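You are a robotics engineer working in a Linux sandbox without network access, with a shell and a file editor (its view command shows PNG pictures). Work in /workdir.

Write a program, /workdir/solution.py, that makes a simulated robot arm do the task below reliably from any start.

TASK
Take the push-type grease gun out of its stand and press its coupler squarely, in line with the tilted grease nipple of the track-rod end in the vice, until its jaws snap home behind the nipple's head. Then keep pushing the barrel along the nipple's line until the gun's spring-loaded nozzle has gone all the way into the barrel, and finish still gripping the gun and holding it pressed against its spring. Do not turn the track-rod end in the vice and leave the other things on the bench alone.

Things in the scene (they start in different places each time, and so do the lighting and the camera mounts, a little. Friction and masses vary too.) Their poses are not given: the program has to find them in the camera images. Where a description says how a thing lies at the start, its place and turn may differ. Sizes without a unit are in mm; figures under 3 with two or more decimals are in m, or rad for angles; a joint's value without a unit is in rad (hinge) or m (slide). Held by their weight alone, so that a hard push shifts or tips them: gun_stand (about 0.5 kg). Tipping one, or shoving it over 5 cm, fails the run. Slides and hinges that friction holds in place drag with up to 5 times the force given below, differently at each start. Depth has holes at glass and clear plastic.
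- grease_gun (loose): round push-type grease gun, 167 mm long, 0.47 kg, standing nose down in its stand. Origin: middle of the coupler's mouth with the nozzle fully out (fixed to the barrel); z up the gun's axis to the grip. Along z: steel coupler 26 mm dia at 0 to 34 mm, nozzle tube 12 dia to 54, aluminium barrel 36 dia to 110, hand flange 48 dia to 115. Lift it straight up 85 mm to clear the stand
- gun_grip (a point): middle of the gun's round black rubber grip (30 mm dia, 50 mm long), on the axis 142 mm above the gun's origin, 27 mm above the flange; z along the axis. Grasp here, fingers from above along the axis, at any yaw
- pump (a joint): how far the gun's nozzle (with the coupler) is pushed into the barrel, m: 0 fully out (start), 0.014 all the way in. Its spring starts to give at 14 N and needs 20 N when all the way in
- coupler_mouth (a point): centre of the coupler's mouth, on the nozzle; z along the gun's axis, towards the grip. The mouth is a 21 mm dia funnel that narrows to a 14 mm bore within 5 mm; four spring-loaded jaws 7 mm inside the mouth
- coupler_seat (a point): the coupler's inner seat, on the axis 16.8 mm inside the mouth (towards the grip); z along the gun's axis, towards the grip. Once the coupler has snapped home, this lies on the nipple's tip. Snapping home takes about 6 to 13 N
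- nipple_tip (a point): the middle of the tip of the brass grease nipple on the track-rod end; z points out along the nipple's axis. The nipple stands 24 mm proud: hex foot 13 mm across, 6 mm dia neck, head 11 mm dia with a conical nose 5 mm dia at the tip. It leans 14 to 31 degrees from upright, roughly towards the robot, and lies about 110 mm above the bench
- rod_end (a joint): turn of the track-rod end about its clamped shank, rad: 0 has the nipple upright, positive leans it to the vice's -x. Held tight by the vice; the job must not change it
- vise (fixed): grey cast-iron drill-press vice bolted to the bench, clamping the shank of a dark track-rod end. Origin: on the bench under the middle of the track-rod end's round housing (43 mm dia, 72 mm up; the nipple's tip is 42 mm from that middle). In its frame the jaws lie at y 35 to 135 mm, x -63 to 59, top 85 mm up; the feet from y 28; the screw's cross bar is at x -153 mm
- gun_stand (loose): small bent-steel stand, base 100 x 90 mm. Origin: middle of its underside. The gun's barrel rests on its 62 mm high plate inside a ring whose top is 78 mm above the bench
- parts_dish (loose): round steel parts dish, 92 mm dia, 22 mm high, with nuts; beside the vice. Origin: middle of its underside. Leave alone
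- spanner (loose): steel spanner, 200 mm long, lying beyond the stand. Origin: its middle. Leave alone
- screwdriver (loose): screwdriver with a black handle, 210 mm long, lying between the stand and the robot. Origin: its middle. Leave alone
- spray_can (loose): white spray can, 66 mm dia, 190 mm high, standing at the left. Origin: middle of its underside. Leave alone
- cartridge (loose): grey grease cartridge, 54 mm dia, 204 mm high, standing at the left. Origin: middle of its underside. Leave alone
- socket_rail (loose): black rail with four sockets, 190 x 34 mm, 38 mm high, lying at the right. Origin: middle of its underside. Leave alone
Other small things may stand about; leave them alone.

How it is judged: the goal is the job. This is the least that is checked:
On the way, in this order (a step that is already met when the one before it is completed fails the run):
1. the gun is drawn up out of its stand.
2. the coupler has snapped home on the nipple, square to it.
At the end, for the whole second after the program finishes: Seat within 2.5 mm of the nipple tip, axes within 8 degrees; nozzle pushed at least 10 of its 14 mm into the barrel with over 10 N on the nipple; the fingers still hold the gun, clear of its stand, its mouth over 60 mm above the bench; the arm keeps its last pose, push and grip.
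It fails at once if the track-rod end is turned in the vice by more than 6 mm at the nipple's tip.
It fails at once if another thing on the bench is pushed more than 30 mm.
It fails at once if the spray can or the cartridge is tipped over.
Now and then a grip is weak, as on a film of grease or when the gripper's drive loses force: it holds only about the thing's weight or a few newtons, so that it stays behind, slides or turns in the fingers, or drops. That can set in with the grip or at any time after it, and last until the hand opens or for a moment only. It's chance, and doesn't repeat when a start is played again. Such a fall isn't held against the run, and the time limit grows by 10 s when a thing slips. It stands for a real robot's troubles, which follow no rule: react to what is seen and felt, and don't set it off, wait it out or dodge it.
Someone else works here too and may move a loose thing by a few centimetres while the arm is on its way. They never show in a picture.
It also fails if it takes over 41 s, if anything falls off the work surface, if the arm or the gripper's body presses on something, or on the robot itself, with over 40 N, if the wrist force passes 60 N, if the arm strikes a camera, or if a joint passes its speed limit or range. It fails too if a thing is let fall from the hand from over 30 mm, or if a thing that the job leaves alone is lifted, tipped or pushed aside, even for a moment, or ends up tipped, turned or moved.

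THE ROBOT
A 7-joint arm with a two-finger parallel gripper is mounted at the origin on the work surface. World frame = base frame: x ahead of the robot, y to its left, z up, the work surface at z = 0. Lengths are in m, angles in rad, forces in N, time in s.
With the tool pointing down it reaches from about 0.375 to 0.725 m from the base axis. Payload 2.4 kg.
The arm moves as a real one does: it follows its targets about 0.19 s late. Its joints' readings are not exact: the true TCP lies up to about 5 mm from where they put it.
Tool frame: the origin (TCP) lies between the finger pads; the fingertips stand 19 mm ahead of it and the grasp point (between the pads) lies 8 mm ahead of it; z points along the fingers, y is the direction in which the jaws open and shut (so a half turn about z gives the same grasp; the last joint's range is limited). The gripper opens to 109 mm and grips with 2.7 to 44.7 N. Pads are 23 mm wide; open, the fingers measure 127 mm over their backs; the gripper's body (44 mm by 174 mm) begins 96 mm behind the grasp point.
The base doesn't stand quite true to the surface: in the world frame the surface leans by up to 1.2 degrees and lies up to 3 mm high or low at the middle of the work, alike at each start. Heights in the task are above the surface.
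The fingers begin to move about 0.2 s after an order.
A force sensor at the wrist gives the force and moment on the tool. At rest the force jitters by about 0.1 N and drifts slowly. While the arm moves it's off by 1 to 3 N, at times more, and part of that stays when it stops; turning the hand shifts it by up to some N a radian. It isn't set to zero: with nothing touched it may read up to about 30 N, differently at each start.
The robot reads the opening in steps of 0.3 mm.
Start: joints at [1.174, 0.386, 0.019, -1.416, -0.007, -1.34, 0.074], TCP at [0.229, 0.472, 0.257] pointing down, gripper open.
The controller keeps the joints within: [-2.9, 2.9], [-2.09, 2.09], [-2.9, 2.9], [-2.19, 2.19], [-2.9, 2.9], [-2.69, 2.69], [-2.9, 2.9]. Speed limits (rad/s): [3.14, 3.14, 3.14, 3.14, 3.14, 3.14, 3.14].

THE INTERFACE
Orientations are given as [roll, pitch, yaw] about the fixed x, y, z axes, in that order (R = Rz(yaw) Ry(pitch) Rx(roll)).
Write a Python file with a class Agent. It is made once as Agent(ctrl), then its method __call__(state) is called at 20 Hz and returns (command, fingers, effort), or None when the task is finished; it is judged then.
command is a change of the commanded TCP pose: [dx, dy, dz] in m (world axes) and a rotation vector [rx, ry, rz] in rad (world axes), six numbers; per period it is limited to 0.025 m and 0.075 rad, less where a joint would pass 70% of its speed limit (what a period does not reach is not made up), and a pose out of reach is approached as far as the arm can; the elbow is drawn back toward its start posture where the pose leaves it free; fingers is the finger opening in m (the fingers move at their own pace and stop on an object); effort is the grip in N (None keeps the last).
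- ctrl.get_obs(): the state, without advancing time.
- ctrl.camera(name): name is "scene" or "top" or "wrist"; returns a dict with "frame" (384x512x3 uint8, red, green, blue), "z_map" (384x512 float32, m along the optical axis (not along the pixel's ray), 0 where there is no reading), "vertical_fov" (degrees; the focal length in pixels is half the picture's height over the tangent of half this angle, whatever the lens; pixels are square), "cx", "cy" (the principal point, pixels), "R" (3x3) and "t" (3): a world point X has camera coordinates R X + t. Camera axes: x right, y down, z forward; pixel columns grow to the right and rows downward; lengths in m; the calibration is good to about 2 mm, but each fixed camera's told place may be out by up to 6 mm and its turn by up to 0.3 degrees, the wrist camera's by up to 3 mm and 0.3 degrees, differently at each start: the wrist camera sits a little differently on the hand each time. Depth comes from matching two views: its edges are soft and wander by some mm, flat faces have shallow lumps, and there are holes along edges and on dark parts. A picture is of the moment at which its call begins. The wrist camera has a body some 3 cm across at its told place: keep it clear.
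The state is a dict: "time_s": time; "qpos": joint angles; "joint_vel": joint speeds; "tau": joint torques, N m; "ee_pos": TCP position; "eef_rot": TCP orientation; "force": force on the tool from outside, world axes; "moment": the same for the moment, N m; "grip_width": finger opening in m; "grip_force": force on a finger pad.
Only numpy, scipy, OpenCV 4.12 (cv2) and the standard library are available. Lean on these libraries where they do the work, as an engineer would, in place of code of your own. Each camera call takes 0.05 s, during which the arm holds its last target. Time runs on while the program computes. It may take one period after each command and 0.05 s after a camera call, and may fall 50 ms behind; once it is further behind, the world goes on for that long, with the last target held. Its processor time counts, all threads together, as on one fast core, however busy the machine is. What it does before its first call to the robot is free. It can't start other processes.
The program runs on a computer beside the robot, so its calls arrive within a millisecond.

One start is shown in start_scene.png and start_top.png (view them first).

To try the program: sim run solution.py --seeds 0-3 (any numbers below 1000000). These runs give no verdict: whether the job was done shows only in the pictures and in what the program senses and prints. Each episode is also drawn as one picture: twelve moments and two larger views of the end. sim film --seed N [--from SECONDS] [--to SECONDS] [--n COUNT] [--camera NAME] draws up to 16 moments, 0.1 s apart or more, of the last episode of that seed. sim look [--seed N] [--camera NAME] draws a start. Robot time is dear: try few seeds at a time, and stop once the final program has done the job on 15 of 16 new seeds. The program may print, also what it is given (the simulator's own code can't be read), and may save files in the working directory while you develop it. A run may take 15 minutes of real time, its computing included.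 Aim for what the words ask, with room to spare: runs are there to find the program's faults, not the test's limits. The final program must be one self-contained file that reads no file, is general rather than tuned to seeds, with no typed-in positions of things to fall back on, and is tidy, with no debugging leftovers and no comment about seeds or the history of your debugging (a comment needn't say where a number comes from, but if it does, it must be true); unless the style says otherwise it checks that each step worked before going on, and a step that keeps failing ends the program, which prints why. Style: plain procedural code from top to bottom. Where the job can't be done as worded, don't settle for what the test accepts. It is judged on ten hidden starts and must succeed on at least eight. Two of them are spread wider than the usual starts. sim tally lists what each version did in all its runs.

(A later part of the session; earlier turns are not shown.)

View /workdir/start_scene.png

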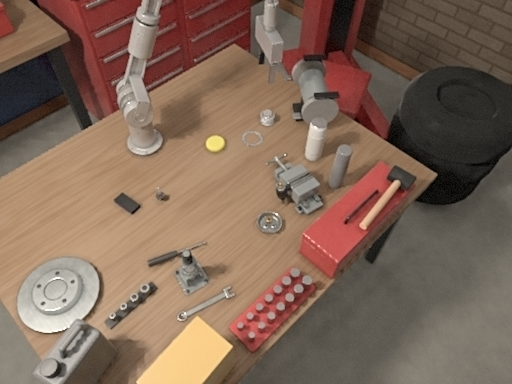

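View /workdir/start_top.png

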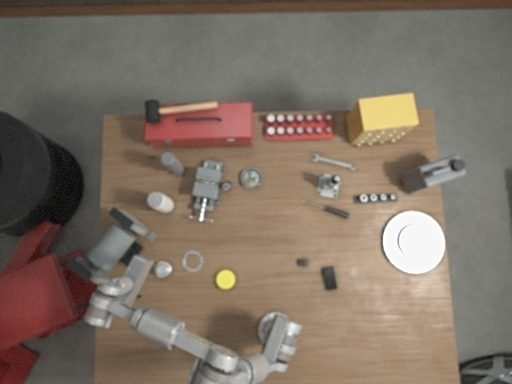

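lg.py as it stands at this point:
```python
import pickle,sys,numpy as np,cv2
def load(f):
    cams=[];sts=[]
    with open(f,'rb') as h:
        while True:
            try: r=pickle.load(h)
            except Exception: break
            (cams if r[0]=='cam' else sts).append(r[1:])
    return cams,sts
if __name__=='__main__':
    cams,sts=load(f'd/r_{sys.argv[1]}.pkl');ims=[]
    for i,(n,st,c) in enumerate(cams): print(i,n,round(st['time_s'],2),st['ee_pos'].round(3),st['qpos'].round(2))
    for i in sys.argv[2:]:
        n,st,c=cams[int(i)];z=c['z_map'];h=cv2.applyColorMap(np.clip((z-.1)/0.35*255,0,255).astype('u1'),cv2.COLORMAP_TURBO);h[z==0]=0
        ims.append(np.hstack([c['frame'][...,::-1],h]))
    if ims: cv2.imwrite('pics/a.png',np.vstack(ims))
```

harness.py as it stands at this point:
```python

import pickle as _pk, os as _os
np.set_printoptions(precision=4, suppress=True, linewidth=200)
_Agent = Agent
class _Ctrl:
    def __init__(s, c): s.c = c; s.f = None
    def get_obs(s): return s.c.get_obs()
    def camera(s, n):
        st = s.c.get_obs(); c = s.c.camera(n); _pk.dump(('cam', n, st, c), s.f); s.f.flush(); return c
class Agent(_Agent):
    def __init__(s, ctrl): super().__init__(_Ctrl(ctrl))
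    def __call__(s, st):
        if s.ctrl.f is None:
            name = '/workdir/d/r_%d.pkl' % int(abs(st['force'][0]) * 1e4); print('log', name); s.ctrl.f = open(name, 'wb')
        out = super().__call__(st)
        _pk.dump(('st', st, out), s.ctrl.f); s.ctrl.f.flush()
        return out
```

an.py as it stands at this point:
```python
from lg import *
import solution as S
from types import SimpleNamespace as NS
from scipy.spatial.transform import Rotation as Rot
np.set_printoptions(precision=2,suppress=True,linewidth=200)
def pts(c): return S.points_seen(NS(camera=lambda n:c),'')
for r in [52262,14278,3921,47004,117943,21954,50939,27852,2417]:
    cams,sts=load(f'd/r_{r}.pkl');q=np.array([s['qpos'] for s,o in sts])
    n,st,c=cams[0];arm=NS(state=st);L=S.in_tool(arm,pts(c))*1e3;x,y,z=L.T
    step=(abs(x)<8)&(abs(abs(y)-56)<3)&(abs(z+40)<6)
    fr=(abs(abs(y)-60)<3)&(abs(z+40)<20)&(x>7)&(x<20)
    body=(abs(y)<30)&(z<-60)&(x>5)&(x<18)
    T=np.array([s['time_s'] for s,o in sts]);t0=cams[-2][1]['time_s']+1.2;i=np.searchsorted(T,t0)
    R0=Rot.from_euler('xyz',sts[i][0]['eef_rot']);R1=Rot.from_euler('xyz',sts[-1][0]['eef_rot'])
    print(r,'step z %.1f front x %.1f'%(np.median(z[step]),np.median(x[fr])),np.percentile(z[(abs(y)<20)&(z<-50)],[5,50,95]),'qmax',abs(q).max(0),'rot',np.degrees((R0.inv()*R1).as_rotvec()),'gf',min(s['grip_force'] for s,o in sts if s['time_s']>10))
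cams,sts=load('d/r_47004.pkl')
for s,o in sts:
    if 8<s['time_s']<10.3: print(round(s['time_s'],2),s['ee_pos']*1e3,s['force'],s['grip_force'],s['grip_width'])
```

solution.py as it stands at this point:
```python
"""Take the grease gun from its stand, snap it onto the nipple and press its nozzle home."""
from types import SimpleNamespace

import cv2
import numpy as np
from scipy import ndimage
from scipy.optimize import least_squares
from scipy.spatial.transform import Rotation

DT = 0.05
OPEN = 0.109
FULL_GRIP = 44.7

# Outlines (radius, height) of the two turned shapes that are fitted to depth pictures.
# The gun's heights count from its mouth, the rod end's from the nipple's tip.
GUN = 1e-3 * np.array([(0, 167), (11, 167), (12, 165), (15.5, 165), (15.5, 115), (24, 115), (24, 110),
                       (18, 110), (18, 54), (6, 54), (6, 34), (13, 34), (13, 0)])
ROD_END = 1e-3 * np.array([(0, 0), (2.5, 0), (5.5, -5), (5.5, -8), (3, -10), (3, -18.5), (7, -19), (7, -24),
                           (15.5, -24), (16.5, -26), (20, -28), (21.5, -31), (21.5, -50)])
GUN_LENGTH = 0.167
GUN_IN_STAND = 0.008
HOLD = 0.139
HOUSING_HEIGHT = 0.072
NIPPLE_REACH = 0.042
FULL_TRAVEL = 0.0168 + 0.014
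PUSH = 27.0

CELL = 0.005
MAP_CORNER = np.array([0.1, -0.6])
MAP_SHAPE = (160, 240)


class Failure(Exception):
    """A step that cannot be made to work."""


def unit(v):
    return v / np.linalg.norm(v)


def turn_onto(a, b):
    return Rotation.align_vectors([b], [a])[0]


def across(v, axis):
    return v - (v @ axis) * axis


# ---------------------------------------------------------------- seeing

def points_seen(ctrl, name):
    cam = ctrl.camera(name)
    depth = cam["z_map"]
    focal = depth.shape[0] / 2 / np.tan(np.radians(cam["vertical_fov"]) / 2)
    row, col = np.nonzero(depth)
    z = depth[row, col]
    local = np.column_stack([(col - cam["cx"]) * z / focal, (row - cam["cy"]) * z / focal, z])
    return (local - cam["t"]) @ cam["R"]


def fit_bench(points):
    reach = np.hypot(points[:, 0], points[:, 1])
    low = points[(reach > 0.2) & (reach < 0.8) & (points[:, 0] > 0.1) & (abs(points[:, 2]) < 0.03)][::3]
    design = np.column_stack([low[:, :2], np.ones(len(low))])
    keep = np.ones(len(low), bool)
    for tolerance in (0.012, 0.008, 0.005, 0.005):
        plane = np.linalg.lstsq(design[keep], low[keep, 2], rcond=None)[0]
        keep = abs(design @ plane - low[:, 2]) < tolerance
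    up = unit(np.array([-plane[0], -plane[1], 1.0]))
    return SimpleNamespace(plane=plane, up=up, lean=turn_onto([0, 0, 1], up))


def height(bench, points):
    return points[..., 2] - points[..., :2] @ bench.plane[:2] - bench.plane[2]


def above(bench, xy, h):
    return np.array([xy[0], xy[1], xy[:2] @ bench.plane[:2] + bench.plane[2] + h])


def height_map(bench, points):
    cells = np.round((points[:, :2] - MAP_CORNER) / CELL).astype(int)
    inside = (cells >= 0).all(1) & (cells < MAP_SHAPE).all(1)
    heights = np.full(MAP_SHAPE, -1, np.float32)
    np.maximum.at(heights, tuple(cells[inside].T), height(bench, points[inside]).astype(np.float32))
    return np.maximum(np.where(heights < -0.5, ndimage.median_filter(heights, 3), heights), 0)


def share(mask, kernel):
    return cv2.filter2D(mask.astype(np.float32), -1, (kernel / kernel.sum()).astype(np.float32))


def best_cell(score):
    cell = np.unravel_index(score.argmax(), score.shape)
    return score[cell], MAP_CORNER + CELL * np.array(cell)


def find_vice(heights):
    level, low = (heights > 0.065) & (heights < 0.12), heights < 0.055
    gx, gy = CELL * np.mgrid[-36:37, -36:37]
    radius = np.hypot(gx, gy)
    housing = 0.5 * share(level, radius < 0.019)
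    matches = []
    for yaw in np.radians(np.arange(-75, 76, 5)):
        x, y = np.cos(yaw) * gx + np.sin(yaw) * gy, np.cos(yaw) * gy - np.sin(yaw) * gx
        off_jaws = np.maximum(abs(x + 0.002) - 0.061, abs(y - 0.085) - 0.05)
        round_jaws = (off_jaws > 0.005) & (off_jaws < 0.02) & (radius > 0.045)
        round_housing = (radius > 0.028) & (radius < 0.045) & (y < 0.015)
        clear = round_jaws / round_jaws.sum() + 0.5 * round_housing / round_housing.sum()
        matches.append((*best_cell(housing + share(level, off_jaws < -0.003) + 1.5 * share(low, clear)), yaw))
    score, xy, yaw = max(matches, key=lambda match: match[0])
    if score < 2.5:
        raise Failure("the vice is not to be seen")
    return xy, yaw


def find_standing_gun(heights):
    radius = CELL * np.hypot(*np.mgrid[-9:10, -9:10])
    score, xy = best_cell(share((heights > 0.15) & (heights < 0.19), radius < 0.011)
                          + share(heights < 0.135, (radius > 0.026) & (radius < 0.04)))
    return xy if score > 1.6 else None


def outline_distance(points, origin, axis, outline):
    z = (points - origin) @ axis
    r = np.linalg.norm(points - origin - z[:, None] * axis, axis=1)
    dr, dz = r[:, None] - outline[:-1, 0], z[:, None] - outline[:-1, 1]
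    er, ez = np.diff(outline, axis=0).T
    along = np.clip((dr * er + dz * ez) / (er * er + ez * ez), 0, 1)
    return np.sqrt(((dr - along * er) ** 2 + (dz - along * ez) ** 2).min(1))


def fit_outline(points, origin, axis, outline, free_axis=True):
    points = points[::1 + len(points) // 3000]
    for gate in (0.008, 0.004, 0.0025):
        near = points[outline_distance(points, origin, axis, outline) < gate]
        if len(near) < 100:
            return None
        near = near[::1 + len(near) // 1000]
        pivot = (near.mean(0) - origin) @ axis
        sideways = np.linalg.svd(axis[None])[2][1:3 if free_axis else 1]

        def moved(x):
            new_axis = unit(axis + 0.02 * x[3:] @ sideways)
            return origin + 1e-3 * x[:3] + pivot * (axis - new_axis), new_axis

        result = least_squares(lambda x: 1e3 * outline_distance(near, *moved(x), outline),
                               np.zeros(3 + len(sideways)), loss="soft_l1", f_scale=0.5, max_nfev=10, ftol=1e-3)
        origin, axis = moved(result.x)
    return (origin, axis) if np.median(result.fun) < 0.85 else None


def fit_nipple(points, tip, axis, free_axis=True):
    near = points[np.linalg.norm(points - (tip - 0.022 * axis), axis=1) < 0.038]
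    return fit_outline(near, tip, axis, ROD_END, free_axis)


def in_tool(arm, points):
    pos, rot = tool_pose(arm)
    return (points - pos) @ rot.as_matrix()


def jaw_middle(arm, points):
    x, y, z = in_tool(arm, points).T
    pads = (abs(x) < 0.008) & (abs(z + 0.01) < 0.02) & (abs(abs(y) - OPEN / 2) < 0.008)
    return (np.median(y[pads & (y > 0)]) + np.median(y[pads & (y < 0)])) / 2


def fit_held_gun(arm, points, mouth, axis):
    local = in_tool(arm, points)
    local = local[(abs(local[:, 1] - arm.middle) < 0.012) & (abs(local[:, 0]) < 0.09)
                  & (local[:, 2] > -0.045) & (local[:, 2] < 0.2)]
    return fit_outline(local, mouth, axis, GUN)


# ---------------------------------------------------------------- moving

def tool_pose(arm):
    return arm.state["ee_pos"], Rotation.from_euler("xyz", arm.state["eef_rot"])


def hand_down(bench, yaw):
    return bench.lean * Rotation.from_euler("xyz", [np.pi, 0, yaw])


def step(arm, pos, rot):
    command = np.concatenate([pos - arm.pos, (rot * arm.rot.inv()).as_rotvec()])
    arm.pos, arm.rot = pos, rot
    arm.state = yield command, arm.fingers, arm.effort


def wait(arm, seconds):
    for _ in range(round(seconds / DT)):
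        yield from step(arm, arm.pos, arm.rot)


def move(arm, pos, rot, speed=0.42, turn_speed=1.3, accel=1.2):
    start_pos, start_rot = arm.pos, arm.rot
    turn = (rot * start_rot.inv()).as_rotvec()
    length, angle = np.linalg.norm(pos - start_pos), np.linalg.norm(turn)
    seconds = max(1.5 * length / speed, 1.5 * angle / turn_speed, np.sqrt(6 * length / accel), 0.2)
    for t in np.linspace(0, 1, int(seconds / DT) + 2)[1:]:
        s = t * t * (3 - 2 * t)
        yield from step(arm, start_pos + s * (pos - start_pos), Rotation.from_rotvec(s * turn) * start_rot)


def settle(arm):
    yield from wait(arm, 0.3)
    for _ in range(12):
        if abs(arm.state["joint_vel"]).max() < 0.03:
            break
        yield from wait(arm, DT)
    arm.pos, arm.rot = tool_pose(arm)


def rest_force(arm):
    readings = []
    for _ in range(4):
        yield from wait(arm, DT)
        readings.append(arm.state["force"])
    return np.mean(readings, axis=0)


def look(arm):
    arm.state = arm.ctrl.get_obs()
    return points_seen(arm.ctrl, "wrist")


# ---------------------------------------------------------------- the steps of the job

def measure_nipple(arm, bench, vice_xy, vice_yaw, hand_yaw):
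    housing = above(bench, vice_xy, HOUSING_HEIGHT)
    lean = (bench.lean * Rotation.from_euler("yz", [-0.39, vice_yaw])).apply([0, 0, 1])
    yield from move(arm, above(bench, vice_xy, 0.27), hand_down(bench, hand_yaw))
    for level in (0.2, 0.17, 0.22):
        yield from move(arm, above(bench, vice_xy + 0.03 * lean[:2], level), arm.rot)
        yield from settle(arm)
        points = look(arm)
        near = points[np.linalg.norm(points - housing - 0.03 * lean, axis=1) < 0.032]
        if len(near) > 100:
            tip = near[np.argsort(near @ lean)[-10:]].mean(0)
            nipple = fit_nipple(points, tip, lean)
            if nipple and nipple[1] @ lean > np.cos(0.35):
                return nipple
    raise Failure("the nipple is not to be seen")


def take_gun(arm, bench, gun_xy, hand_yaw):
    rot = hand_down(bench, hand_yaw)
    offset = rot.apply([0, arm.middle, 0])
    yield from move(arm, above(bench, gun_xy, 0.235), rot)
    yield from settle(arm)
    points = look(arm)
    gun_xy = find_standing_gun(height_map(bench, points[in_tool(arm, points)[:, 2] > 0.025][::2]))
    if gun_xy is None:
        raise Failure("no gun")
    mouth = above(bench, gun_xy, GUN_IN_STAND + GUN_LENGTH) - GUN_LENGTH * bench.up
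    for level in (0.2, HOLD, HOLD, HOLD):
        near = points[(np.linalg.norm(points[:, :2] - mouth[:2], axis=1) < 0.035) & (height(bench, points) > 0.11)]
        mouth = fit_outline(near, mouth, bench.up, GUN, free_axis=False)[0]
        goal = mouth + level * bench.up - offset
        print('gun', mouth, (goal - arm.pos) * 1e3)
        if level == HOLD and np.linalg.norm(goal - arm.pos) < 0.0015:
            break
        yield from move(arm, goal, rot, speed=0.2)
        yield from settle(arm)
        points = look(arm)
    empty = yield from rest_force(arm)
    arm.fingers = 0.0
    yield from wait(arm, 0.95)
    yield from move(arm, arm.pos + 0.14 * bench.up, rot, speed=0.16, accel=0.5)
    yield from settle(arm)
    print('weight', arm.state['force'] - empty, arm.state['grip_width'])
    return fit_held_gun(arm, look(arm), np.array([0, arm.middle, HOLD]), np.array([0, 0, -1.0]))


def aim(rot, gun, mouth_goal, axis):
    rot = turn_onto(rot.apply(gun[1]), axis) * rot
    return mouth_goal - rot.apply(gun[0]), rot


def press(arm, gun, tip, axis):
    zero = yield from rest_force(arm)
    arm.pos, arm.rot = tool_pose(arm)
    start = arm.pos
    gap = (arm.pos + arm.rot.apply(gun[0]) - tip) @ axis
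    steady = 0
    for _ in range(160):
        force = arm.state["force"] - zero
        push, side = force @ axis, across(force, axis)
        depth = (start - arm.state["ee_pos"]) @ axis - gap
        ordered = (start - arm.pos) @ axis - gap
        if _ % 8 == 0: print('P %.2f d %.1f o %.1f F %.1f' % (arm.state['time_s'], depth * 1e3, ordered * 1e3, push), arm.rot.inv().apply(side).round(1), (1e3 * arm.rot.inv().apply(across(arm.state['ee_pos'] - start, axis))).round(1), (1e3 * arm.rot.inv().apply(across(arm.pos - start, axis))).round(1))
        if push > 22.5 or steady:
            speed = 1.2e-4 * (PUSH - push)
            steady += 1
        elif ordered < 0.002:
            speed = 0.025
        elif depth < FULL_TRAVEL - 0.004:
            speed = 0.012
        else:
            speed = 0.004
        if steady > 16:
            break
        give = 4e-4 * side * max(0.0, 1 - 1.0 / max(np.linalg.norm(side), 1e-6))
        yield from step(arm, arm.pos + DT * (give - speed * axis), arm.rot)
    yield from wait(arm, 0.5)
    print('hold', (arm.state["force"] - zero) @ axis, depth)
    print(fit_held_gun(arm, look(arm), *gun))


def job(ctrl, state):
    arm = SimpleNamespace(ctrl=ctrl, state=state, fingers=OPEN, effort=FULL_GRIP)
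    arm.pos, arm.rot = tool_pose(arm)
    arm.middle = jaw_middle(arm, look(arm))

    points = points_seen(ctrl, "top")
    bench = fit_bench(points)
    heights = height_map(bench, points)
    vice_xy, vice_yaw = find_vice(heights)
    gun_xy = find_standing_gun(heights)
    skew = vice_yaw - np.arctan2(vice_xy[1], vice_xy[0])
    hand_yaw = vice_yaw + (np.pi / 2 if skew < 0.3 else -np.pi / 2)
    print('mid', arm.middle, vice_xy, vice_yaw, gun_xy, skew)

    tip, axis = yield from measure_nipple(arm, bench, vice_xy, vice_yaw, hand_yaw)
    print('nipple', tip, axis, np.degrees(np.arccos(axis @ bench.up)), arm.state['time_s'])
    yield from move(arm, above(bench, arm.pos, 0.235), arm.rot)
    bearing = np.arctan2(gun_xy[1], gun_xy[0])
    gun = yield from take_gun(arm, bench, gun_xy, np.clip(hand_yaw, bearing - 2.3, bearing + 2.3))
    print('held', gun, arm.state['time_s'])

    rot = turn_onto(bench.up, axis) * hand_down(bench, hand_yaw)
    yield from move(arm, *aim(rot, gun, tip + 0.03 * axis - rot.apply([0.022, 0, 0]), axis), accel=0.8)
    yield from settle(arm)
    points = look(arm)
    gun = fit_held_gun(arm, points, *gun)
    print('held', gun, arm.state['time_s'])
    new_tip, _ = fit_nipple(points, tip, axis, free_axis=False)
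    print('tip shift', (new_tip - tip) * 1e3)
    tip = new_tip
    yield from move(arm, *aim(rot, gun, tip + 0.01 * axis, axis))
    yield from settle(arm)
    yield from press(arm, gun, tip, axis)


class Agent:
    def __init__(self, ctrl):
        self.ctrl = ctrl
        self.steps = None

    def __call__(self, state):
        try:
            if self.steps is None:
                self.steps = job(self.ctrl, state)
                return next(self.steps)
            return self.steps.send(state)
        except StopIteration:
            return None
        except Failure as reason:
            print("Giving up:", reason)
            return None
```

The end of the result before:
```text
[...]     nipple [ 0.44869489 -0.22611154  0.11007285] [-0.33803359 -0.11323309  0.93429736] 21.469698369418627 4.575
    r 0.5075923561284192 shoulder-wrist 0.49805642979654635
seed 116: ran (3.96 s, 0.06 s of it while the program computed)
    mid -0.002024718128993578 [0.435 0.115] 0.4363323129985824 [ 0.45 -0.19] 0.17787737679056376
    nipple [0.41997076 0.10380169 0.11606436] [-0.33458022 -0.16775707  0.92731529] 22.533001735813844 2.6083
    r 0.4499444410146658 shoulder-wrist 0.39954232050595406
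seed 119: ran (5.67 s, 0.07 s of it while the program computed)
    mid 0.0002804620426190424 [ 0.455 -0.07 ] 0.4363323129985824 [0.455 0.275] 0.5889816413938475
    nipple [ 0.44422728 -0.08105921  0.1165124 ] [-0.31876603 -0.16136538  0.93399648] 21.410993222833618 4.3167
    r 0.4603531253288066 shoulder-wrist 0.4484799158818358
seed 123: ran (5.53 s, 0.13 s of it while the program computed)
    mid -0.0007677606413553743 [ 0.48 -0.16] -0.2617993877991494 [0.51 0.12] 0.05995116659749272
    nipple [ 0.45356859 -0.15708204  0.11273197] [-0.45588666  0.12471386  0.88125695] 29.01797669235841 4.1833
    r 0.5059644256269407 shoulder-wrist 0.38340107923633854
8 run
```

```bash
cd /workdir; cp solution.py v1_solution.py; cat > solution.py <<'E'
"""Take the grease gun from its stand, snap it onto the nipple and press its nozzle home.

The top camera finds the vice and the gun roughly. The wrist camera then measures the nipple, the gun
and the gun's pose in the fingers by fitting their turned outlines to the depth picture. The push is
steered by the wrist force. Steps that move the arm are generators that yield one command per period.

A pose of the gun is a pair (mouth, axis), that of the nipple (tip, axis). A gun pose called `held`
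is in the tool frame; the others are in the world frame.
"""
from types import SimpleNamespace

import cv2
import numpy as np
from scipy import ndimage
from scipy.optimize import least_squares
from scipy.spatial.transform import Rotation

DT = 0.05

# The hand, in the tool frame
FINGERTIP = 0.019
PAD_HALF_WIDTH = 0.0115
PAD_BACK = -0.0395
OPENING = 0.08
FULL_GRIP = 44.7
PIVOT_GRIP = 6.0                  # carries the gun but lets it swing between the pads
FLIP = Rotation.from_euler("x", np.pi)

# The arm
SHOULDER = np.array([0, 0, 0.226])
WRIST_TO_TCP = 0.32
NEAREST_WRIST = 0.395             # the elbow's range keeps the wrist about this far from the shoulder

# Outlines as (radius, height): the gun's from its mouth, the rod end's from the nipple's tip
GUN = 1e-3 * np.array([(0, 167), (11, 167), (12, 165), (15.5, 165), (15.5, 115), (24, 115), (24, 110),
                       (18, 110), (18, 54), (6, 54), (6, 34), (13, 34), (13, 0)])
ROD_END = 1e-3 * np.array([(0, 0), (2.5, 0), (5.5, -5), (5.5, -8), (3, -10), (3, -18.5), (7, -19), (7, -24),
                           (15.5, -24), (16.5, -26), (20, -28), (21.5, -31), (21.5, -50)])
GUN_LENGTH = 0.167
GUN_GRIP = 0.142
GUN_FLANGE = 0.115
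HOUSING_HEIGHT = 0.072
MIDDLE_LEAN = np.radians(22.5)

# The push
FULL_TRAVEL = 0.0168 + 0.014      # from mouth at the tip to nozzle all the way in
PAST_SPRING = 24.0                # more than the spring can answer with
PUSH = 28.0

# Height maps of the bench
CELL = 0.005
MAP_CORNER = np.array([0.1, -0.6])
MAP_SHAPE = (160, 240)


class Failure(Exception):
    """A step that cannot be made to work."""


# ---------------------------------------------------------------- geometry

def unit(v):
    return v / np.linalg.norm(v)


def across(v, axis):
    """The part of v (one vector or many) that is square to axis."""
    return v - (v @ axis)[..., None] * axis


def angle_between(a, b):
    return np.arccos(np.clip(a @ b, -1, 1))


def turn_onto(a, b):
    """The shortest rotation that takes direction a to direction b."""
    return Rotation.align_vectors([b], [a])[0]


def bearing(point):
    return np.arctan2(point[1], point[0])


def yaw_from_bearing(yaw, point):
    """A hand's yaw counted from the arm's direction, which is about the last joint's turn."""
    return (yaw - bearing(point) + np.pi) % (2 * np.pi) - np.pi


def height(bench, points):
    return points[..., 2] - points[..., :2] @ bench.plane[:2] - bench.plane[2]


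def above(bench, place, level):
    return np.array([place[0], place[1], place[:2] @ bench.plane[:2] + bench.plane[2] + level])


def hand_down(bench, yaw):
    return bench.lean * Rotation.from_euler("z", yaw) * FLIP


def held_pose(pitch, hold):
    """The gun with the TCP on its axis, `hold` from the mouth, swung by `pitch` away from the camera."""
    axis = np.array([np.sin(pitch), 0, -np.cos(pitch)])
    return -hold * axis, axis


def planned_hold(pitch):
    """The grasp with the pads along the whole grip and the fingertips 2 mm short of the flange."""
    return held_pose(pitch, GUN_FLANGE + 0.002 + FINGERTIP * np.cos(pitch) + PAD_HALF_WIDTH * np.sin(pitch))


def aim(rot, held, mouth, axis):
    """The tool pose, turned as little as possible from rot, that puts the held gun at (mouth, axis)."""
    rot = turn_onto(rot.apply(held[1]), axis) * rot
    return mouth - rot.apply(held[0]), rot


# ---------------------------------------------------------------- seeing

def camera_points(ctrl, name, max_step=np.inf):
    """World points of a depth picture, without pixels on depth steps larger than max_step."""
    cam = ctrl.camera(name)
    depth = cam["z_map"]
    focal = depth.shape[0] / 2 / np.tan(np.radians(cam["vertical_fov"]) / 2)
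    steps = cv2.morphologyEx(cv2.medianBlur(depth, 3), cv2.MORPH_GRADIENT, np.ones((3, 3), np.uint8))
    row, col = np.nonzero((depth > 0) & (steps < max_step))
    z = depth[row, col]
    local = np.column_stack([(col - cam["cx"]) * z / focal, (row - cam["cy"]) * z / focal, z])
    return (local - cam["t"]) @ cam["R"]


def tool_pose(arm):
    return arm.state["ee_pos"], Rotation.from_euler("xyz", arm.state["eef_rot"])


def wrist_points(arm):
    """What the wrist camera sees, in the tool frame."""
    arm.state = arm.ctrl.get_obs()
    pos, rot = tool_pose(arm)
    return (camera_points(arm.ctrl, "wrist", 0.025) - pos) @ rot.as_matrix() - arm.camera_error


def look_from_tool(arm):
    """What the wrist camera sees between and beyond the fingers, in the tool frame."""
    points = wrist_points(arm)
    between = (abs(points[:, 1]) < arm.state["grip_width"] / 2 - 0.003) & (points[:, 2] > -0.05)
    return points[between | (points[:, 2] > FINGERTIP + 0.001)]


def look(arm):
    """The same in the world frame."""
    points = look_from_tool(arm)
    pos, rot = tool_pose(arm)
    return rot.apply(points) + pos


def measure_camera_error(arm):
    """How far the wrist camera misplaces the open fingers."""
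    x, y, z = wrist_points(arm).T
    outward = abs(y) - arm.state["grip_width"] / 2
    inner = (abs(x) < 0.008) & (abs(z + 0.01) < 0.02) & (abs(outward) < 0.008)
    front = (abs(x - PAD_HALF_WIDTH) < 0.008) & (abs(z - PAD_BACK) < 0.02) & (abs(outward - 0.0055) < 0.003)
    back = (abs(x) < 0.008) & (abs(z - PAD_BACK) < 0.006) & (abs(outward - 0.0015) < 0.003)
    faces = inner & (y > 0), inner & (y < 0), front, back
    if min(face.sum() for face in faces) < 20:
        return np.zeros(3)
    return np.array([np.median(x[front]) - PAD_HALF_WIDTH, (np.median(y[faces[0]]) + np.median(y[faces[1]])) / 2,
                     np.median(z[back]) - PAD_BACK])


def fit_bench(points):
    reach = np.hypot(points[:, 0], points[:, 1])
    low = points[(reach > 0.2) & (reach < 0.8) & (points[:, 0] > 0.1) & (abs(points[:, 2]) < 0.03)][::3]
    design = np.column_stack([low[:, :2], np.ones(len(low))])
    keep = np.ones(len(low), bool)
    for tolerance in (0.012, 0.008, 0.005, 0.005):
        plane = np.linalg.lstsq(design[keep], low[keep, 2], rcond=None)[0]
        keep = abs(design @ plane - low[:, 2]) < tolerance
    up = unit(np.array([-plane[0], -plane[1], 1.0]))
    return SimpleNamespace(plane=plane, up=up, lean=turn_onto([0, 0, 1], up))


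def height_map(bench, points):
    cells = np.round((points[:, :2] - MAP_CORNER) / CELL).astype(int)
    inside = (cells >= 0).all(1) & (cells < MAP_SHAPE).all(1)
    heights = np.full(MAP_SHAPE, -1, np.float32)
    np.maximum.at(heights, tuple(cells[inside].T), height(bench, points[inside]).astype(np.float32))
    return np.maximum(np.where(heights < -0.5, cv2.medianBlur(heights, 3), heights), 0)


def share(mask, pattern):
    """For each cell, the share of the pattern around it that lies on the mask."""
    return cv2.filter2D(mask.astype(np.float32), -1, (pattern / pattern.sum()).astype(np.float32))


def best_cell(score):
    cell = np.unravel_index(score.argmax(), score.shape)
    return score[cell], MAP_CORNER + CELL * np.array(cell)


def find_vice(heights):
    """Place and yaw of the vice: a block of jaws with a round housing beside it, and low ground around."""
    level, low = (heights > 0.065) & (heights < 0.12), heights < 0.055
    gx, gy = CELL * np.mgrid[-36:37, -36:37]
    radius = np.hypot(gx, gy)
    housing = 0.5 * share(level, radius < 0.019)
    matches = []
    for yaw in np.radians(np.arange(-75, 76, 5)):
        x, y = np.cos(yaw) * gx + np.sin(yaw) * gy, np.cos(yaw) * gy - np.sin(yaw) * gx
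        off_jaws = np.maximum(abs(x + 0.002) - 0.061, abs(y - 0.085) - 0.05)
        round_jaws = (off_jaws > 0.005) & (off_jaws < 0.02) & (radius > 0.045)
        round_housing = (radius > 0.028) & (radius < 0.045) & (y < 0.015)
        clear = round_jaws / round_jaws.sum() + 0.5 * round_housing / round_housing.sum()
        matches.append((*best_cell(housing + share(level, off_jaws < -0.003) + 1.5 * share(low, clear)), yaw))
    score, place, yaw = max(matches, key=lambda match: match[0])
    if score < 2.5:
        raise Failure("the vice is not to be seen")
    return place, yaw


def find_standing_gun(heights):
    """Place of a slim post as high as the gun, or None."""
    radius = CELL * np.hypot(*np.mgrid[-9:10, -9:10])
    score, place = best_cell(share((heights > 0.15) & (heights < 0.19), radius < 0.011)
                             + share(heights < 0.135, (radius > 0.026) & (radius < 0.04)))
    return place if score > 1.6 else None


def find_fallen_gun(heights, first_heights):
    """Place of the largest low thing that was not on the bench at first, or None."""
    new = (heights > 0.025) & (heights < 0.065) & (heights > ndimage.maximum_filter(first_heights, 5) + 0.012)
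    labels, count = ndimage.label(ndimage.binary_opening(new, np.ones((2, 2))), np.ones((3, 3)))
    if count == 0:
        return None
    cells = np.argwhere(labels == 1 + np.bincount(labels.ravel())[1:].argmax())
    return MAP_CORNER + CELL * cells.mean(0) if len(cells) > 25 else None


def thinned(points, count):
    return points[::1 + len(points) // count]


def outline_distance(points, origin, axis, outline):
    """Distance of each point from the surface swept by the outline."""
    z = (points - origin) @ axis
    r = np.linalg.norm(across(points - origin, axis), axis=1)
    dr, dz = r[:, None] - outline[:-1, 0], z[:, None] - outline[:-1, 1]
    er, ez = np.diff(outline, axis=0).T
    along = np.clip((dr * er + dz * ez) / (er * er + ez * ez), 0, 1)
    return np.sqrt(((dr - along * er) ** 2 + (dz - along * ez) ** 2).min(1))


def best_gun_guess(points, guesses):
    points = thinned(points, 400)
    return min(guesses, key=lambda pose: np.minimum(outline_distance(points, *pose, GUN), 0.005).sum())


def fit_outline(points, origin, axis, outline, free_axis=True):
    """Refine a guessed (origin, axis) of a turned shape; None if the points do not show that shape."""
    points = thinned(points, 3000)
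    for gate in (0.008, 0.004, 0.0025):
        near = thinned(points[outline_distance(points, origin, axis, outline) < gate], 1000)
        if len(near) < 100:
            return None
        pivot = (near.mean(0) - origin) @ axis
        sideways = np.linalg.svd(axis[None])[2][1:3 if free_axis else 1]

        def moved(change):
            new_axis = unit(axis + 0.02 * change[3:] @ sideways)
            return origin + 1e-3 * change[:3] + pivot * (axis - new_axis), new_axis

        misses_mm = least_squares(lambda change: 1e3 * outline_distance(near, *moved(change), outline),
                                  np.zeros(3 + len(sideways)), loss="soft_l1", f_scale=0.5, max_nfev=10, ftol=1e-3)
        origin, axis = moved(misses_mm.x)
    return (origin, axis) if np.median(misses_mm.fun) < 0.85 else None


def fit_nipple(points, tip, axis, free_axis=True):
    near = points[np.linalg.norm(points - (tip - 0.022 * axis), axis=1) < 0.038]
    return fit_outline(near, tip, axis, ROD_END, free_axis)


def fit_standing_gun(bench, points):
    levels = height(bench, points)
    place = find_standing_gun(height_map(bench, points[levels > 0.1]))
    if place is None:
        return None
    near = points[(np.linalg.norm(points[:, :2] - place, axis=1) < 0.035) & (levels > 0.1)]
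    top = above(bench, place, np.percentile(height(bench, near), 90))
    return fit_outline(near, top - GUN_LENGTH * bench.up, bench.up, GUN, free_axis=False)


def fit_lying_gun(bench, points, place):
    levels = height(bench, points)
    near = points[(np.linalg.norm(points[:, :2] - place[:2], axis=1) < 0.13) & (levels > 0.012) & (levels < 0.06)]
    barrel = near[height(bench, near) > 0.028]
    barrel = barrel[np.linalg.norm(barrel[:, :2] - place[:2], axis=1) < 0.06]
    if len(barrel) < 100:
        return None
    middle = above(bench, np.median(barrel, axis=0), 0.022)
    axes = [bench.lean.apply(unit(np.array([np.cos(yaw), np.sin(yaw), 0.1])))
            for yaw in np.radians(np.arange(0, 360, 8))]
    guesses = [(middle - along * axis, axis) for axis in axes for along in np.arange(0.06, 0.15, 0.008)]
    return fit_outline(near, *best_gun_guess(near, guesses), GUN)


def fit_held_gun(arm, reach=0.2):
    """The gun's pose in the hand, from what is seen of it up to `reach` ahead; None if the hand is empty."""
    points = look_from_tool(arm)
    if not 0.024 < arm.state["grip_width"] < 0.042:
        return None
    points = points[(abs(points[:, 1]) < 0.011) & (np.linalg.norm(points, axis=1) < reach)]
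    guesses = [held_pose(pitch, hold) for pitch in np.radians(np.arange(-30, 61, 5))
               for hold in np.arange(0.134, 0.18, 0.005)]
    return fit_outline(points, *best_gun_guess(points, guesses), GUN)


def measure_slide(arm, held):
    """How far the gun has slid out of the fingers since it was at `held`; infinite if it is gone."""
    points = look_from_tool(arm)
    points = points[np.linalg.norm(points, axis=1) < 0.06] - held[0]
    end_cap = points[np.linalg.norm(across(points, held[1]), axis=1) < 0.008]
    if len(end_cap) < 30 or arm.state["grip_width"] < 0.024:
        return np.inf
    return GUN_LENGTH - np.median(end_cap @ held[1])


# ---------------------------------------------------------------- moving

def step(arm, pos, rot):
    command = np.concatenate([pos - arm.pos, (rot * arm.rot.inv()).as_rotvec()])
    arm.pos, arm.rot = pos, rot
    arm.state = yield command, arm.fingers, arm.effort


def wait(arm, seconds):
    for _ in range(round(seconds / DT)):
        yield from step(arm, arm.pos, arm.rot)


def hand_angles(pos, rot):
    """Roll, pitch and yaw from pointing down, the yaw taken within the last joint's range."""
    roll, pitch, yaw = (rot * FLIP).as_euler("xyz")
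    return np.array([roll, pitch, bearing(pos) + yaw_from_bearing(yaw, pos)])


def eased(seconds):
    t = np.linspace(0, 1, int(seconds / DT) + 2)[1:]
    return t * t * (3 - 2 * t)


def move(arm, pos, rot, speed=0.42, accel=1.2, arch=0.0, stop=None):
    """Move in a line, or over an arch of the given height. False if stop() cut the move short."""
    start, shift = arm.pos, pos - arm.pos
    angles = hand_angles(start, arm.rot)
    turn = hand_angles(pos, rot) - angles
    length = np.linalg.norm(shift) + 2 * arch
    for s in eased(max(1.5 * length / speed, np.sqrt(6 * length / accel), 1.15 * np.linalg.norm(turn), 0.2)):
        yield from step(arm, start + s * shift + [0, 0, 4 * arch * s * (1 - s)],
                        Rotation.from_euler("xyz", angles + s * turn) * FLIP)
        if stop and stop():
            return False
    return True


def settle(arm):
    """Let the free arm come to rest, and take the pose it has reached as the commanded one."""
    yield from wait(arm, 0.3)
    for _ in range(12):
        if abs(arm.state["joint_vel"]).max() < 0.03:
            break
        yield from wait(arm, DT)
    arm.pos, arm.rot = tool_pose(arm)


def rest_force(arm):
    readings = []
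    for _ in range(4):
        yield from wait(arm, DT)
        readings.append(arm.state["force"])
    return np.mean(readings, axis=0)


def move_carefully(arm, pos, rot, speed):
    """Move and settle; on touching something, go back instead and return False."""
    start, free = (arm.pos, arm.rot), arm.state["force"]
    arrived = yield from move(arm, pos, rot, speed, stop=lambda: np.linalg.norm(arm.state["force"] - free) > 8)
    if not arrived:
        yield from step(arm, arm.pos + 0.02 * unit(start[0] - arm.pos), arm.rot)
        yield from move(arm, *start)
    yield from settle(arm)
    return arrived


def close_hand(arm, effort):
    """Close the fingers; True if they have met something as thick as the gun's grip."""
    arm.fingers, arm.effort = 0.0, effort
    yield from wait(arm, 0.3)
    for _ in range(24):
        width = arm.state["grip_width"]
        yield from wait(arm, DT)
        if arm.state["grip_force"] > 0.5 and abs(arm.state["grip_width"] - width) < 0.0005:
            break
    yield from wait(arm, 0.1)
    return 0.026 < arm.state["grip_width"] < 0.034


def grip_is_faint(arm):
    return arm.state["grip_force"] < 0.5 * arm.effort


# ---------------------------------------------------------------- the steps of the job

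def measure_nipple(arm, bench, vice, yaw):
    lean = (bench.lean * Rotation.from_euler("yz", [-MIDDLE_LEAN, vice.yaw])).apply([0, 0, 1])
    foot = above(bench, vice.place, HOUSING_HEIGHT) + 0.03 * lean
    yield from move(arm, above(bench, foot, 0.27), hand_down(bench, yaw), arch=0.02)
    for level in (0.2, 0.17, 0.22):
        yield from move(arm, above(bench, foot, level), hand_down(bench, yaw))
        yield from settle(arm)
        points = look(arm)
        near = points[np.linalg.norm(points - foot, axis=1) < 0.032]
        if len(near) > 100:
            nipple = fit_nipple(points, near[np.argsort(near @ lean)[-10:]].mean(0), lean)
            if nipple and angle_between(nipple[1], lean) < 0.35:
                yield from move(arm, above(bench, foot, 0.24), arm.rot)
                return nipple
    raise Failure("the nipple is not to be seen")


def pressing_turn(bench, vice, axis, held):
    """How to turn the hand about the nipple's line, as a rough orientation for aim()."""
    if angle_between(held[1], np.array([0, 0, -1])) < 0.08:
        yaw = vice.yaw + vice.side * np.pi / 2       # the lower pad bears the leaning gun's weight
    else:
        yaw = bearing(vice.place) + vice.side * 2.45  # the gun's pitch in the hand takes up the lean
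    return turn_onto(bench.up, axis) * hand_down(bench, yaw)


def choose_hold(bench, vice, nipple):
    """Hold the gun along the fingers, or pitched just enough to keep the push within the elbow's range."""
    tip, axis = nipple
    for pitch in np.radians([0, 8, 12, 16, 20, 24, 28]):
        held = planned_hold(pitch)
        pos, rot = aim(pressing_turn(bench, vice, axis, held), held, tip - FULL_TRAVEL * axis, axis)
        if np.linalg.norm(pos - rot.apply([0, 0, WRIST_TO_TCP]) - SHOULDER) > NEAREST_WRIST:
            break
    return held


def reach_for_standing_gun(arm, bench, place, held, yaw):
    """Bring the open fingers around the grip, following the gun if it has been moved."""
    turn = hand_down(bench, bearing(place) + np.clip(yaw - bearing(place), -1.6, 1.6))
    yield from move(arm, *aim(turn, held, above(bench, place, 0.1), bench.up))
    yield from settle(arm)
    for _ in range(6):
        gun = fit_standing_gun(bench, look(arm))
        if gun is None:
            return False
        pos, rot = aim(turn, held, *gun)
        miss = pos - arm.pos
        sideways = np.linalg.norm(across(miss, bench.up))
        if sideways < 0.0015 and abs(miss @ bench.up) < 0.001:
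            return True
        if sideways > 0.008:
            pos = pos + 0.065 * bench.up
            if -miss @ bench.up < 0.055:
                yield from move(arm, arm.pos + (pos - arm.pos) @ bench.up * bench.up, rot)
        yield from move_carefully(arm, pos, rot, 0.16)
    return False


def put_back(arm, bench, held, grasp_pos, empty_force):
    """Lower a slipping gun the way it came; False if it catches high above its seat."""
    for _ in range(40):
        left = (arm.pos - grasp_pos) @ bench.up - measure_slide(arm, held)
        if left < 0.001:
            break
        if (arm.state["force"] - empty_force) @ bench.up > 5:
            yield from step(arm, arm.pos + 0.008 * bench.up, arm.rot)
            return left < 0.01
        yield from step(arm, arm.pos - min(left, 0.01 if left > 0.03 else 0.004) * bench.up, arm.rot)
    yield from wait(arm, 0.2)
    return True


def draw_from_stand(arm, bench, place, planned, yaw):
    """Grasp the standing gun and draw it up. Returns its pose in the hand, or None if it is not held."""
    if not (yield from reach_for_standing_gun(arm, bench, place, planned, yaw)):
        return None
    empty_force = yield from rest_force(arm)
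    closed = yield from close_hand(arm, FULL_GRIP)
    held = fit_held_gun(arm, 0.07) if closed else None
    if held is None:
        return None
    grasp_pos, periods = arm.pos, iter(range(1000))

    def slipping():
        return grip_is_faint(arm) or (next(periods) % 4 == 3 and measure_slide(arm, held) > 0.002)

    clear = grasp_pos + 0.12 * bench.up
    if not (yield from move(arm, clear, arm.rot, 0.18, 0.6, stop=slipping)):
        print("The gun slips: putting it back to grasp it again")
        if (yield from put_back(arm, bench, held, grasp_pos, empty_force)):
            return None
        yield from move(arm, clear, arm.rot, 0.18, 0.6)
    yield from settle(arm)
    return fit_held_gun(arm)


def raise_from_bench(arm, bench, place):
    """Pinch a lying gun by its grip and swing it up about its mouth. Returns its pose in the hand, or None."""
    yield from move(arm, above(bench, place, 0.25), arm.rot)
    yield from settle(arm)
    for level in (0.24, 0.085, 0.029):
        points = look(arm)
        gun = fit_lying_gun(bench, points, place)
        if gun is None:
            return None
        mouth, axis = gun
        place, grip = mouth + 0.1 * axis, mouth + GUN_GRIP * axis
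        rot = hand_down(bench, bearing(grip) + np.clip(yaw_from_bearing(bearing(axis), grip), -2.75, 2.75))
        others = points[outline_distance(points, mouth, axis, GUN) > 0.008]
        x, y, z = rot.inv().apply(others - above(bench, grip, 0.029)).T
        at_fingers = (abs(x) < 0.014) & (abs(abs(y) - 0.031) < 0.008) & (z < FINGERTIP - 0.002)
        at_body = (abs(x) < 0.035) & (abs(y) < 0.095) & (z < -0.085)
        if (at_fingers | at_body).sum() > 60:
            raise Failure("the fallen gun lies too close to other things to be picked up")
        arm.fingers = 0.052
        if not (yield from move_carefully(arm, above(bench, grip, level), rot, 0.25 if level > 0.05 else 0.08)):
            return None
    if not (yield from close_hand(arm, PIVOT_GRIP)):
        return None
    start, outward = arm.pos, unit(across(axis, bench.up))
    for swing in 1.15 * eased(2.0):
        arc = GUN_GRIP * ((np.cos(swing) - 1) * outward + np.sin(swing) * bench.up)
        yield from step(arm, start + arc, arm.rot)
    yield from move(arm, arm.pos + 0.02 * bench.up, arm.rot, 0.06)
    arm.effort = FULL_GRIP
    yield from wait(arm, 0.3)
    yield from move(arm, above(bench, arm.pos, 0.28), arm.rot, 0.2)
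    yield from settle(arm)
    return fit_held_gun(arm)


def search_gun(arm, bench, first_heights):
    """Let go, rise and look for the gun anew. Returns its place and whether it stands."""
    arm.fingers, arm.effort = OPENING, FULL_GRIP
    yield from wait(arm, 0.45)
    yield from move(arm, above(bench, arm.pos, max(0.25, height(bench, arm.pos))), arm.rot)
    yield from settle(arm)
    for _ in range(3):
        points = np.vstack([look(arm)[::2], camera_points(arm.ctrl, "top")])
        heights = height_map(bench, points[height(bench, points) < 0.215])
        standing, fallen = find_standing_gun(heights), find_fallen_gun(heights, first_heights)
        if standing is not None:
            return standing, True
        if fallen is not None:
            return fallen, False
        yaw = hand_angles(arm.pos, arm.rot)[2]
        yield from move(arm, above(bench, 0.42 * unit(arm.pos[:2]), 0.34), hand_down(bench, yaw))
        yield from settle(arm)
    raise Failure("the gun is lost from sight")


def line_up(arm, turn, nipple, held):
    """Measure gun and nipple from one place, then put the mouth on the nipple's line, 10 mm out.

    Returns the new (nipple, held); held is None if the gun is gone.
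    """
    tip, axis = nipple
    beside = tip + 0.035 * axis - across(turn.apply([0.022, 0, 0]), axis)
    yield from move(arm, *aim(turn, held, beside, axis), accel=0.9, arch=min(0.03, np.linalg.norm(beside - arm.pos) / 10))
    yield from settle(arm)
    held = fit_held_gun(arm)
    if held is None:
        return nipple, None
    points = look(arm)
    pos, rot = tool_pose(arm)
    points = points[np.linalg.norm(points - tip, axis=1) < 0.07]
    points = points[outline_distance(points, pos + rot.apply(held[0]), rot.apply(held[1]), GUN) > 0.006]
    tip, axis = fit_nipple(points, tip, axis, free_axis=False) or nipple
    for _ in range(4):
        yield from move(arm, *aim(turn, held, tip + 0.01 * axis, axis))
        yield from settle(arm)
        held = fit_held_gun(arm)
        if held is None:
            return (tip, axis), None
        _, off_line, skew = seating(arm, (tip, axis), held)
        if off_line < 0.002 and skew < np.radians(2.5):
            return (tip, axis), held
    raise Failure("the gun cannot be brought into line with the nipple")


def seating(arm, nipple, held):
    """How far the gun's mouth is past the tip, how far off the nipple's line, and at what angle."""
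    tip, axis = nipple
    pos, rot = tool_pose(arm)
    past = tip - pos - rot.apply(held[0])
    return past @ axis, np.linalg.norm(across(past, axis)), angle_between(rot.apply(held[1]), axis)


def press(arm, nipple, held, free_force):
    """Push along the nipple's line, giving way sideways, until the force stands steady at PUSH."""
    axis = nipple[1]
    slack = np.linalg.norm(held[0]) - GUN_FLANGE - FINGERTIP      # a weak grip slides this far, to the flange
    steady = 0
    for _ in range(240):
        force = arm.state["force"] - free_force
        push, side = force @ axis, across(force, axis)
        depth = seating(arm, nipple, held)[0]
        if np.linalg.norm(side) > 14 or depth > FULL_TRAVEL + slack + 0.008 or arm.state["grip_width"] < 0.024:
            return False
        steady = steady + 1 if abs(push - PUSH) < 2 else 0
        if steady == 14:
            return True
        if push > PAST_SPRING:
            speed = 2e-4 * (PUSH - push)
        elif depth < -0.003:
            speed = 0.022
        elif depth < FULL_TRAVEL - 0.003 or push < 12:
            speed = 0.012
        else:
            speed = 0.004
        give = 8e-4 * side * (1 - 0.8 / max(np.linalg.norm(side), 0.8))
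        yield from step(arm, arm.pos + DT * (give - speed * axis), arm.rot)
    return False


def regrip(arm, axis):
    """Renew the grip while the gun stays wedged between nipple and fingertips, then set it square."""
    arm.fingers = 0.037
    yield from wait(arm, 0.4)
    yield from close_hand(arm, FULL_GRIP)
    held = fit_held_gun(arm, 0.1)
    if held:
        yield from move(arm, *aim(arm.rot, held, arm.pos + arm.rot.apply(held[0]), axis), speed=0.03)
    return held


def couple(arm, bench, vice, nipple, held):
    """Snap the gun onto the nipple and press it home. False if the gun is lost on the way."""
    for _ in range(3):
        nipple, held = yield from line_up(arm, pressing_turn(bench, vice, nipple[1], held), nipple, held)
        if held is None:
            return False
        free_force = yield from rest_force(arm)
        for first_push in (True, False):
            pressed = yield from press(arm, nipple, held, free_force)
            before, held = held, fit_held_gun(arm, 0.1)
            if held is None:
                break
            depth, off_line, skew = seating(arm, nipple, held)
            if not pressed or depth < FULL_TRAVEL - 0.003 or off_line > 0.008:
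                break
            slid = np.linalg.norm(before[0]) - np.linalg.norm(held[0]) > 0.0015
            if skew < np.radians(5) and not (first_push and (slid or grip_is_faint(arm))):
                print(f"Pressed home: {1e3 * depth:.1f} mm past the tip, {np.degrees(skew):.1f} degrees off line, "
                      f"{(arm.state['force'] - free_force) @ nipple[1]:.0f} N")
                return True
            if first_push:
                print("The gun has shifted in the fingers: gripping anew")
                held = yield from regrip(arm, nipple[1])
                if held is None:
                    break
        print("The coupler is not home: backing off")
        yield from move(arm, arm.pos + 0.055 * nipple[1], arm.rot, speed=0.06)
        yield from settle(arm)
        held = fit_held_gun(arm)
        if held is None:
            return False
    raise Failure("the coupler does not snap home")


def job(ctrl, state):
    arm = SimpleNamespace(ctrl=ctrl, state=state, fingers=OPENING, effort=FULL_GRIP, camera_error=np.zeros(3))
    arm.pos, arm.rot = tool_pose(arm)
    arm.camera_error = measure_camera_error(arm)

    points = camera_points(ctrl, "top")
    bench = fit_bench(points)
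    first_heights = height_map(bench, points)
    vice_place, vice_yaw = find_vice(first_heights)
    side = 1 if vice_yaw - bearing(vice_place) < 0.15 else -1     # the way round that suits the last joint
    vice = SimpleNamespace(place=vice_place, yaw=vice_yaw, side=side)
    place, standing = find_standing_gun(first_heights), True

    yaw = vice_yaw + side * np.pi / 2
    nipple = yield from measure_nipple(arm, bench, vice, yaw)
    planned = choose_hold(bench, vice, nipple)

    for _ in range(4):
        if place is None:
            place, standing = yield from search_gun(arm, bench, first_heights)
        if standing:
            held = yield from draw_from_stand(arm, bench, place, planned, yaw)
        else:
            print("The gun has fallen: picking it up")
            held = yield from raise_from_bench(arm, bench, place)
        if held and (yield from couple(arm, bench, vice, nipple, held)):
            return
        place = None
    raise Failure("the gun cannot be kept in the hand")


class Agent:
    def __init__(self, ctrl):
        self.ctrl = ctrl
        self.steps = None

    def __call__(self, state):
        try:
            if self.steps is None:
                self.steps = job(self.ctrl, state)
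                return next(self.steps)
            return self.steps.send(state)
        except StopIteration:
            return None
        except Failure as reason:
            print("Giving up:", reason)
            return None
E
cat > harness.py <<'E'

import pickle as _pk, inspect as _ins
np.set_printoptions(precision=4, suppress=True, linewidth=200)
_Agent = Agent; _G = {'t': 0, 'marks': {}}
def _wrapf(name):
    f = globals()[name]
    def g(*a, **k):
        r = f(*a, **k); print('%5.2f' % _G['t'], name, r); return r
    def h(*a, **k):
        _G['marks'].setdefault(name, _G['t'])
        r = yield from f(*a, **k); _G['marks'].setdefault(name + '_end', _G['t']); print('%5.2f' % _G['t'], name, 'end', r if name != 'line_up' else ''); return r
    globals()[name] = h if _ins.isgeneratorfunction(f) else g
for _n in 'measure_camera_error fit_nipple fit_standing_gun fit_lying_gun fit_held_gun choose_hold close_hand put_back search_gun line_up press regrip'.split(): _wrapf(_n)
class _Ctrl:
    def __init__(s, c): s.c = c; s.f = None
    def get_obs(s): return s.c.get_obs()
    def camera(s, n):
        st = s.c.get_obs(); c = s.c.camera(n); _pk.dump(('cam', n, st, c), s.f); s.f.flush(); return c
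def _inject(t, m, st, out): return out
class Agent(_Agent):
    def __init__(s, ctrl): super().__init__(_Ctrl(ctrl))
    def __call__(s, st):
        _G['t'] = st['time_s']
        if s.ctrl.f is None:
            _G['marks'].clear()
            name = '/workdir/d/r_%d.pkl' % int(abs(st['force'][0]) * 1e4); print('log', name); s.ctrl.f = open(name, 'wb')
        out = super().__call__(st)
        if out is not None: out = _inject(st['time_s'], _G['marks'], st, out)
        _pk.dump(('st', st, out), s.ctrl.f); s.ctrl.f.flush()
        return out
E
cat > off.py <<'E'
from lg import *
import solution as S,time
from types import SimpleNamespace as NS
np.set_printoptions(precision=4,suppress=True,linewidth=200)
def mk(cam,err=np.zeros(3)):
    n,st,c=cam;return NS(ctrl=NS(camera=lambda n:c,get_obs=lambda:st),state=st,camera_error=err)
if __name__=='__main__':
  for r in [52262,14278,47004,21954]:
    cams,sts=load(f'd/r_{r}.pkl');e=S.measure_camera_error(mk(cams[0]));print(r,e)
    P=S.camera_points(mk(cams[1]).ctrl,'');b=S.fit_bench(P);H=S.height_map(b,P);print(S.find_vice(H),S.find_standing_gun(H))
    for i in (3,4,5): t=time.time();print(S.fit_standing_gun(b,S.look(mk(cams[i],e))),time.time()-t)
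    for i,re in ((6,.2),(7,.2),(7,.1),(7,.07),(8,.1)):
        t=time.time();h=S.fit_held_gun(mk(cams[i],e),re);print(re,h,time.time()-t,S.measure_slide(mk(cams[i],e),h))
E
OMP_NUM_THREADS=1 python3 off.py
```

```text
52262 [-0.0003  0.0005 -0.0002]
(array([0.52, 0.09]), np.float64(-0.4363323129985824)) [ 0.58 -0.2 ]
(array([ 0.5847, -0.196 ,  0.0101]), array([ 0.0166, -0.0103,  0.9998])) 0.06087136268615723
(array([ 0.5851, -0.1961,  0.01  ]), array([ 0.0166, -0.0103,  0.9998])) 0.060755014419555664
(array([ 0.5856, -0.1962,  0.0099]), array([ 0.0166, -0.0103,  0.9998])) 0.06232142448425293
0.2 (array([0.0017, 0.    , 0.1376]), array([-0.0064, -0.0003, -1.    ])) 0.08233785629272461 -0.00011711514874326867
0.2 (array([0.0017, 0.0004, 0.1375]), array([-0.0074, -0.0046, -1.    ])) 0.07833647727966309 -0.00015663494148865365
0.1 (array([0.0018, 0.0004, 0.1375]), array([-0.0083, -0.0045, -1.    ])) 0.07831621170043945 -0.00016229295455302828
0.07 (array([ 0.0016, -0.    ,  0.1376]), array([-0.0066, -0.0007, -1.    ])) 0.07842159271240234 -0.0002025943106865602
0.1 (array([-0.0008, -0.0001,  0.1373]), array([ 0.013 , -0.0008, -0.9999])) 0.07552361488342285 -0.00016159429314785423
14278 [-0.0001 -0.0023 -0.0001]
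(array([ 0.51 , -0.185]), np.float64(0.4363323129985824)) [0.545 0.17 ]
(array([0.5544, 0.1702, 0.0143]), array([ 0.0146, -0.0152,  0.9998])) 0.05645918846130371
(array([0.5545, 0.1702, 0.0142]), array([ 0.0146, -0.0152,  0.9998])) 0.05975937843322754
(array([0.5544, 0.1703, 0.014 ]), array([ 0.0146, -0.0152,  0.9998])) 0.0616145133972168
0.2 (array([ 0.0014, -0.0006,  0.1383]), array([-0.0101,  0.0042, -0.9999])) 0.08116340637207031 -7.42989139344008e-05
0.2 (array([ 0.0014, -0.0009,  0.1382]), array([-0.0095,  0.007 , -0.9999])) 0.08083081245422363 -0.00012103774325064598
0.1 (array([ 0.0016, -0.0004,  0.1382]), array([-0.0115,  0.0034, -0.9999])) 0.07995963096618652 -0.00011478086651334207
0.07 (array([ 0.0016, -0.0005,  0.1382]), array([-0.0115,  0.0049, -0.9999])) 0.07848691940307617 -0.00012474364292328066
0.1 (array([-0.002, -0.001,  0.138]), array([ 0.0163,  0.0073, -0.9998])) 0.07846522331237793 -0.00012936928025472638
47004 [ 0.0013 -0.0002 -0.0007]
(array([ 0.55 , -0.115]), np.float64(0.08726646259971647)) [0.53 0.23]
(array([0.5319, 0.2384, 0.0153]), array([ 0.0167, -0.0073,  0.9998])) 0.06492757797241211
(array([0.532 , 0.2384, 0.0154]), array([ 0.0167, -0.0073,  0.9998])) 0.06652617454528809
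(array([0.5323, 0.2387, 0.0153]), array([ 0.0167, -0.0073,  0.9998])) 0.06344223022460938
0.2 (array([0.0002, 0.0001, 0.142 ]), array([-0.0084, -0.0018, -1.    ])) 0.10048961639404297 -8.94870487137267e-05
0.2 (array([ 0.0003, -0.0004,  0.1419]), array([-0.009,  0.001, -1.   ])) 0.09686923027038574 -0.00017324044928981874
0.1 (array([ 0.0003, -0.    ,  0.1419]), array([-0.0089, -0.0014, -1.    ])) 0.09623908996582031 -0.00013881215860783724
0.07 (array([ 0.0002, -0.0002,  0.1419]), array([-0.0083, -0.0003, -1.    ])) 0.09354734420776367 -0.00013648234197186082
0.1 (array([ 0.0038, -0.0003,  0.1416]), array([-0.0355,  0.0006, -0.9994])) 0.09089303016662598 -0.00012477119921341928
21954 [0.003  0.0005 0.0012]
(array([0.6  , 0.125]), np.float64(-0.17453292519943295)) [ 0.64  -0.215]
(array([ 0.645 , -0.2133,  0.0083]), array([ 0.0129, -0.011 ,  0.9999])) 0.05849933624267578
(array([ 0.6453, -0.2133,  0.0082]), array([ 0.0129, -0.011 ,  0.9999])) 0.06323933601379395
(array([ 0.6455, -0.2131,  0.0083]), array([ 0.0129, -0.011 ,  0.9999])) 0.07035160064697266
0.2 (array([-0.0026,  0.    ,  0.1366]), array([ 0.0007,  0.    , -1.    ])) 0.09020638465881348 -0.0001841973316989709
0.2 (array([-0.0026, -0.    ,  0.1364]), array([-0.0005, -0.0002, -1.    ])) 0.08995652198791504 -0.00015744610508713897
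0.1 (array([-0.0026, -0.0005,  0.1364]), array([ 0.0002,  0.0022, -1.    ])) 0.09231877326965332 -0.00012256990801662315
0.07 (array([-0.0027, -0.0005,  0.1364]), array([-0.0002,  0.0031, -1.    ])) 0.09119653701782227 -0.00012635383404718814
0.1 (array([-0.0042, -0.0004,  0.1362]), array([ 0.0129,  0.0025, -0.9999])) 0.08967208862304688 -6.014900280607027e-05
```

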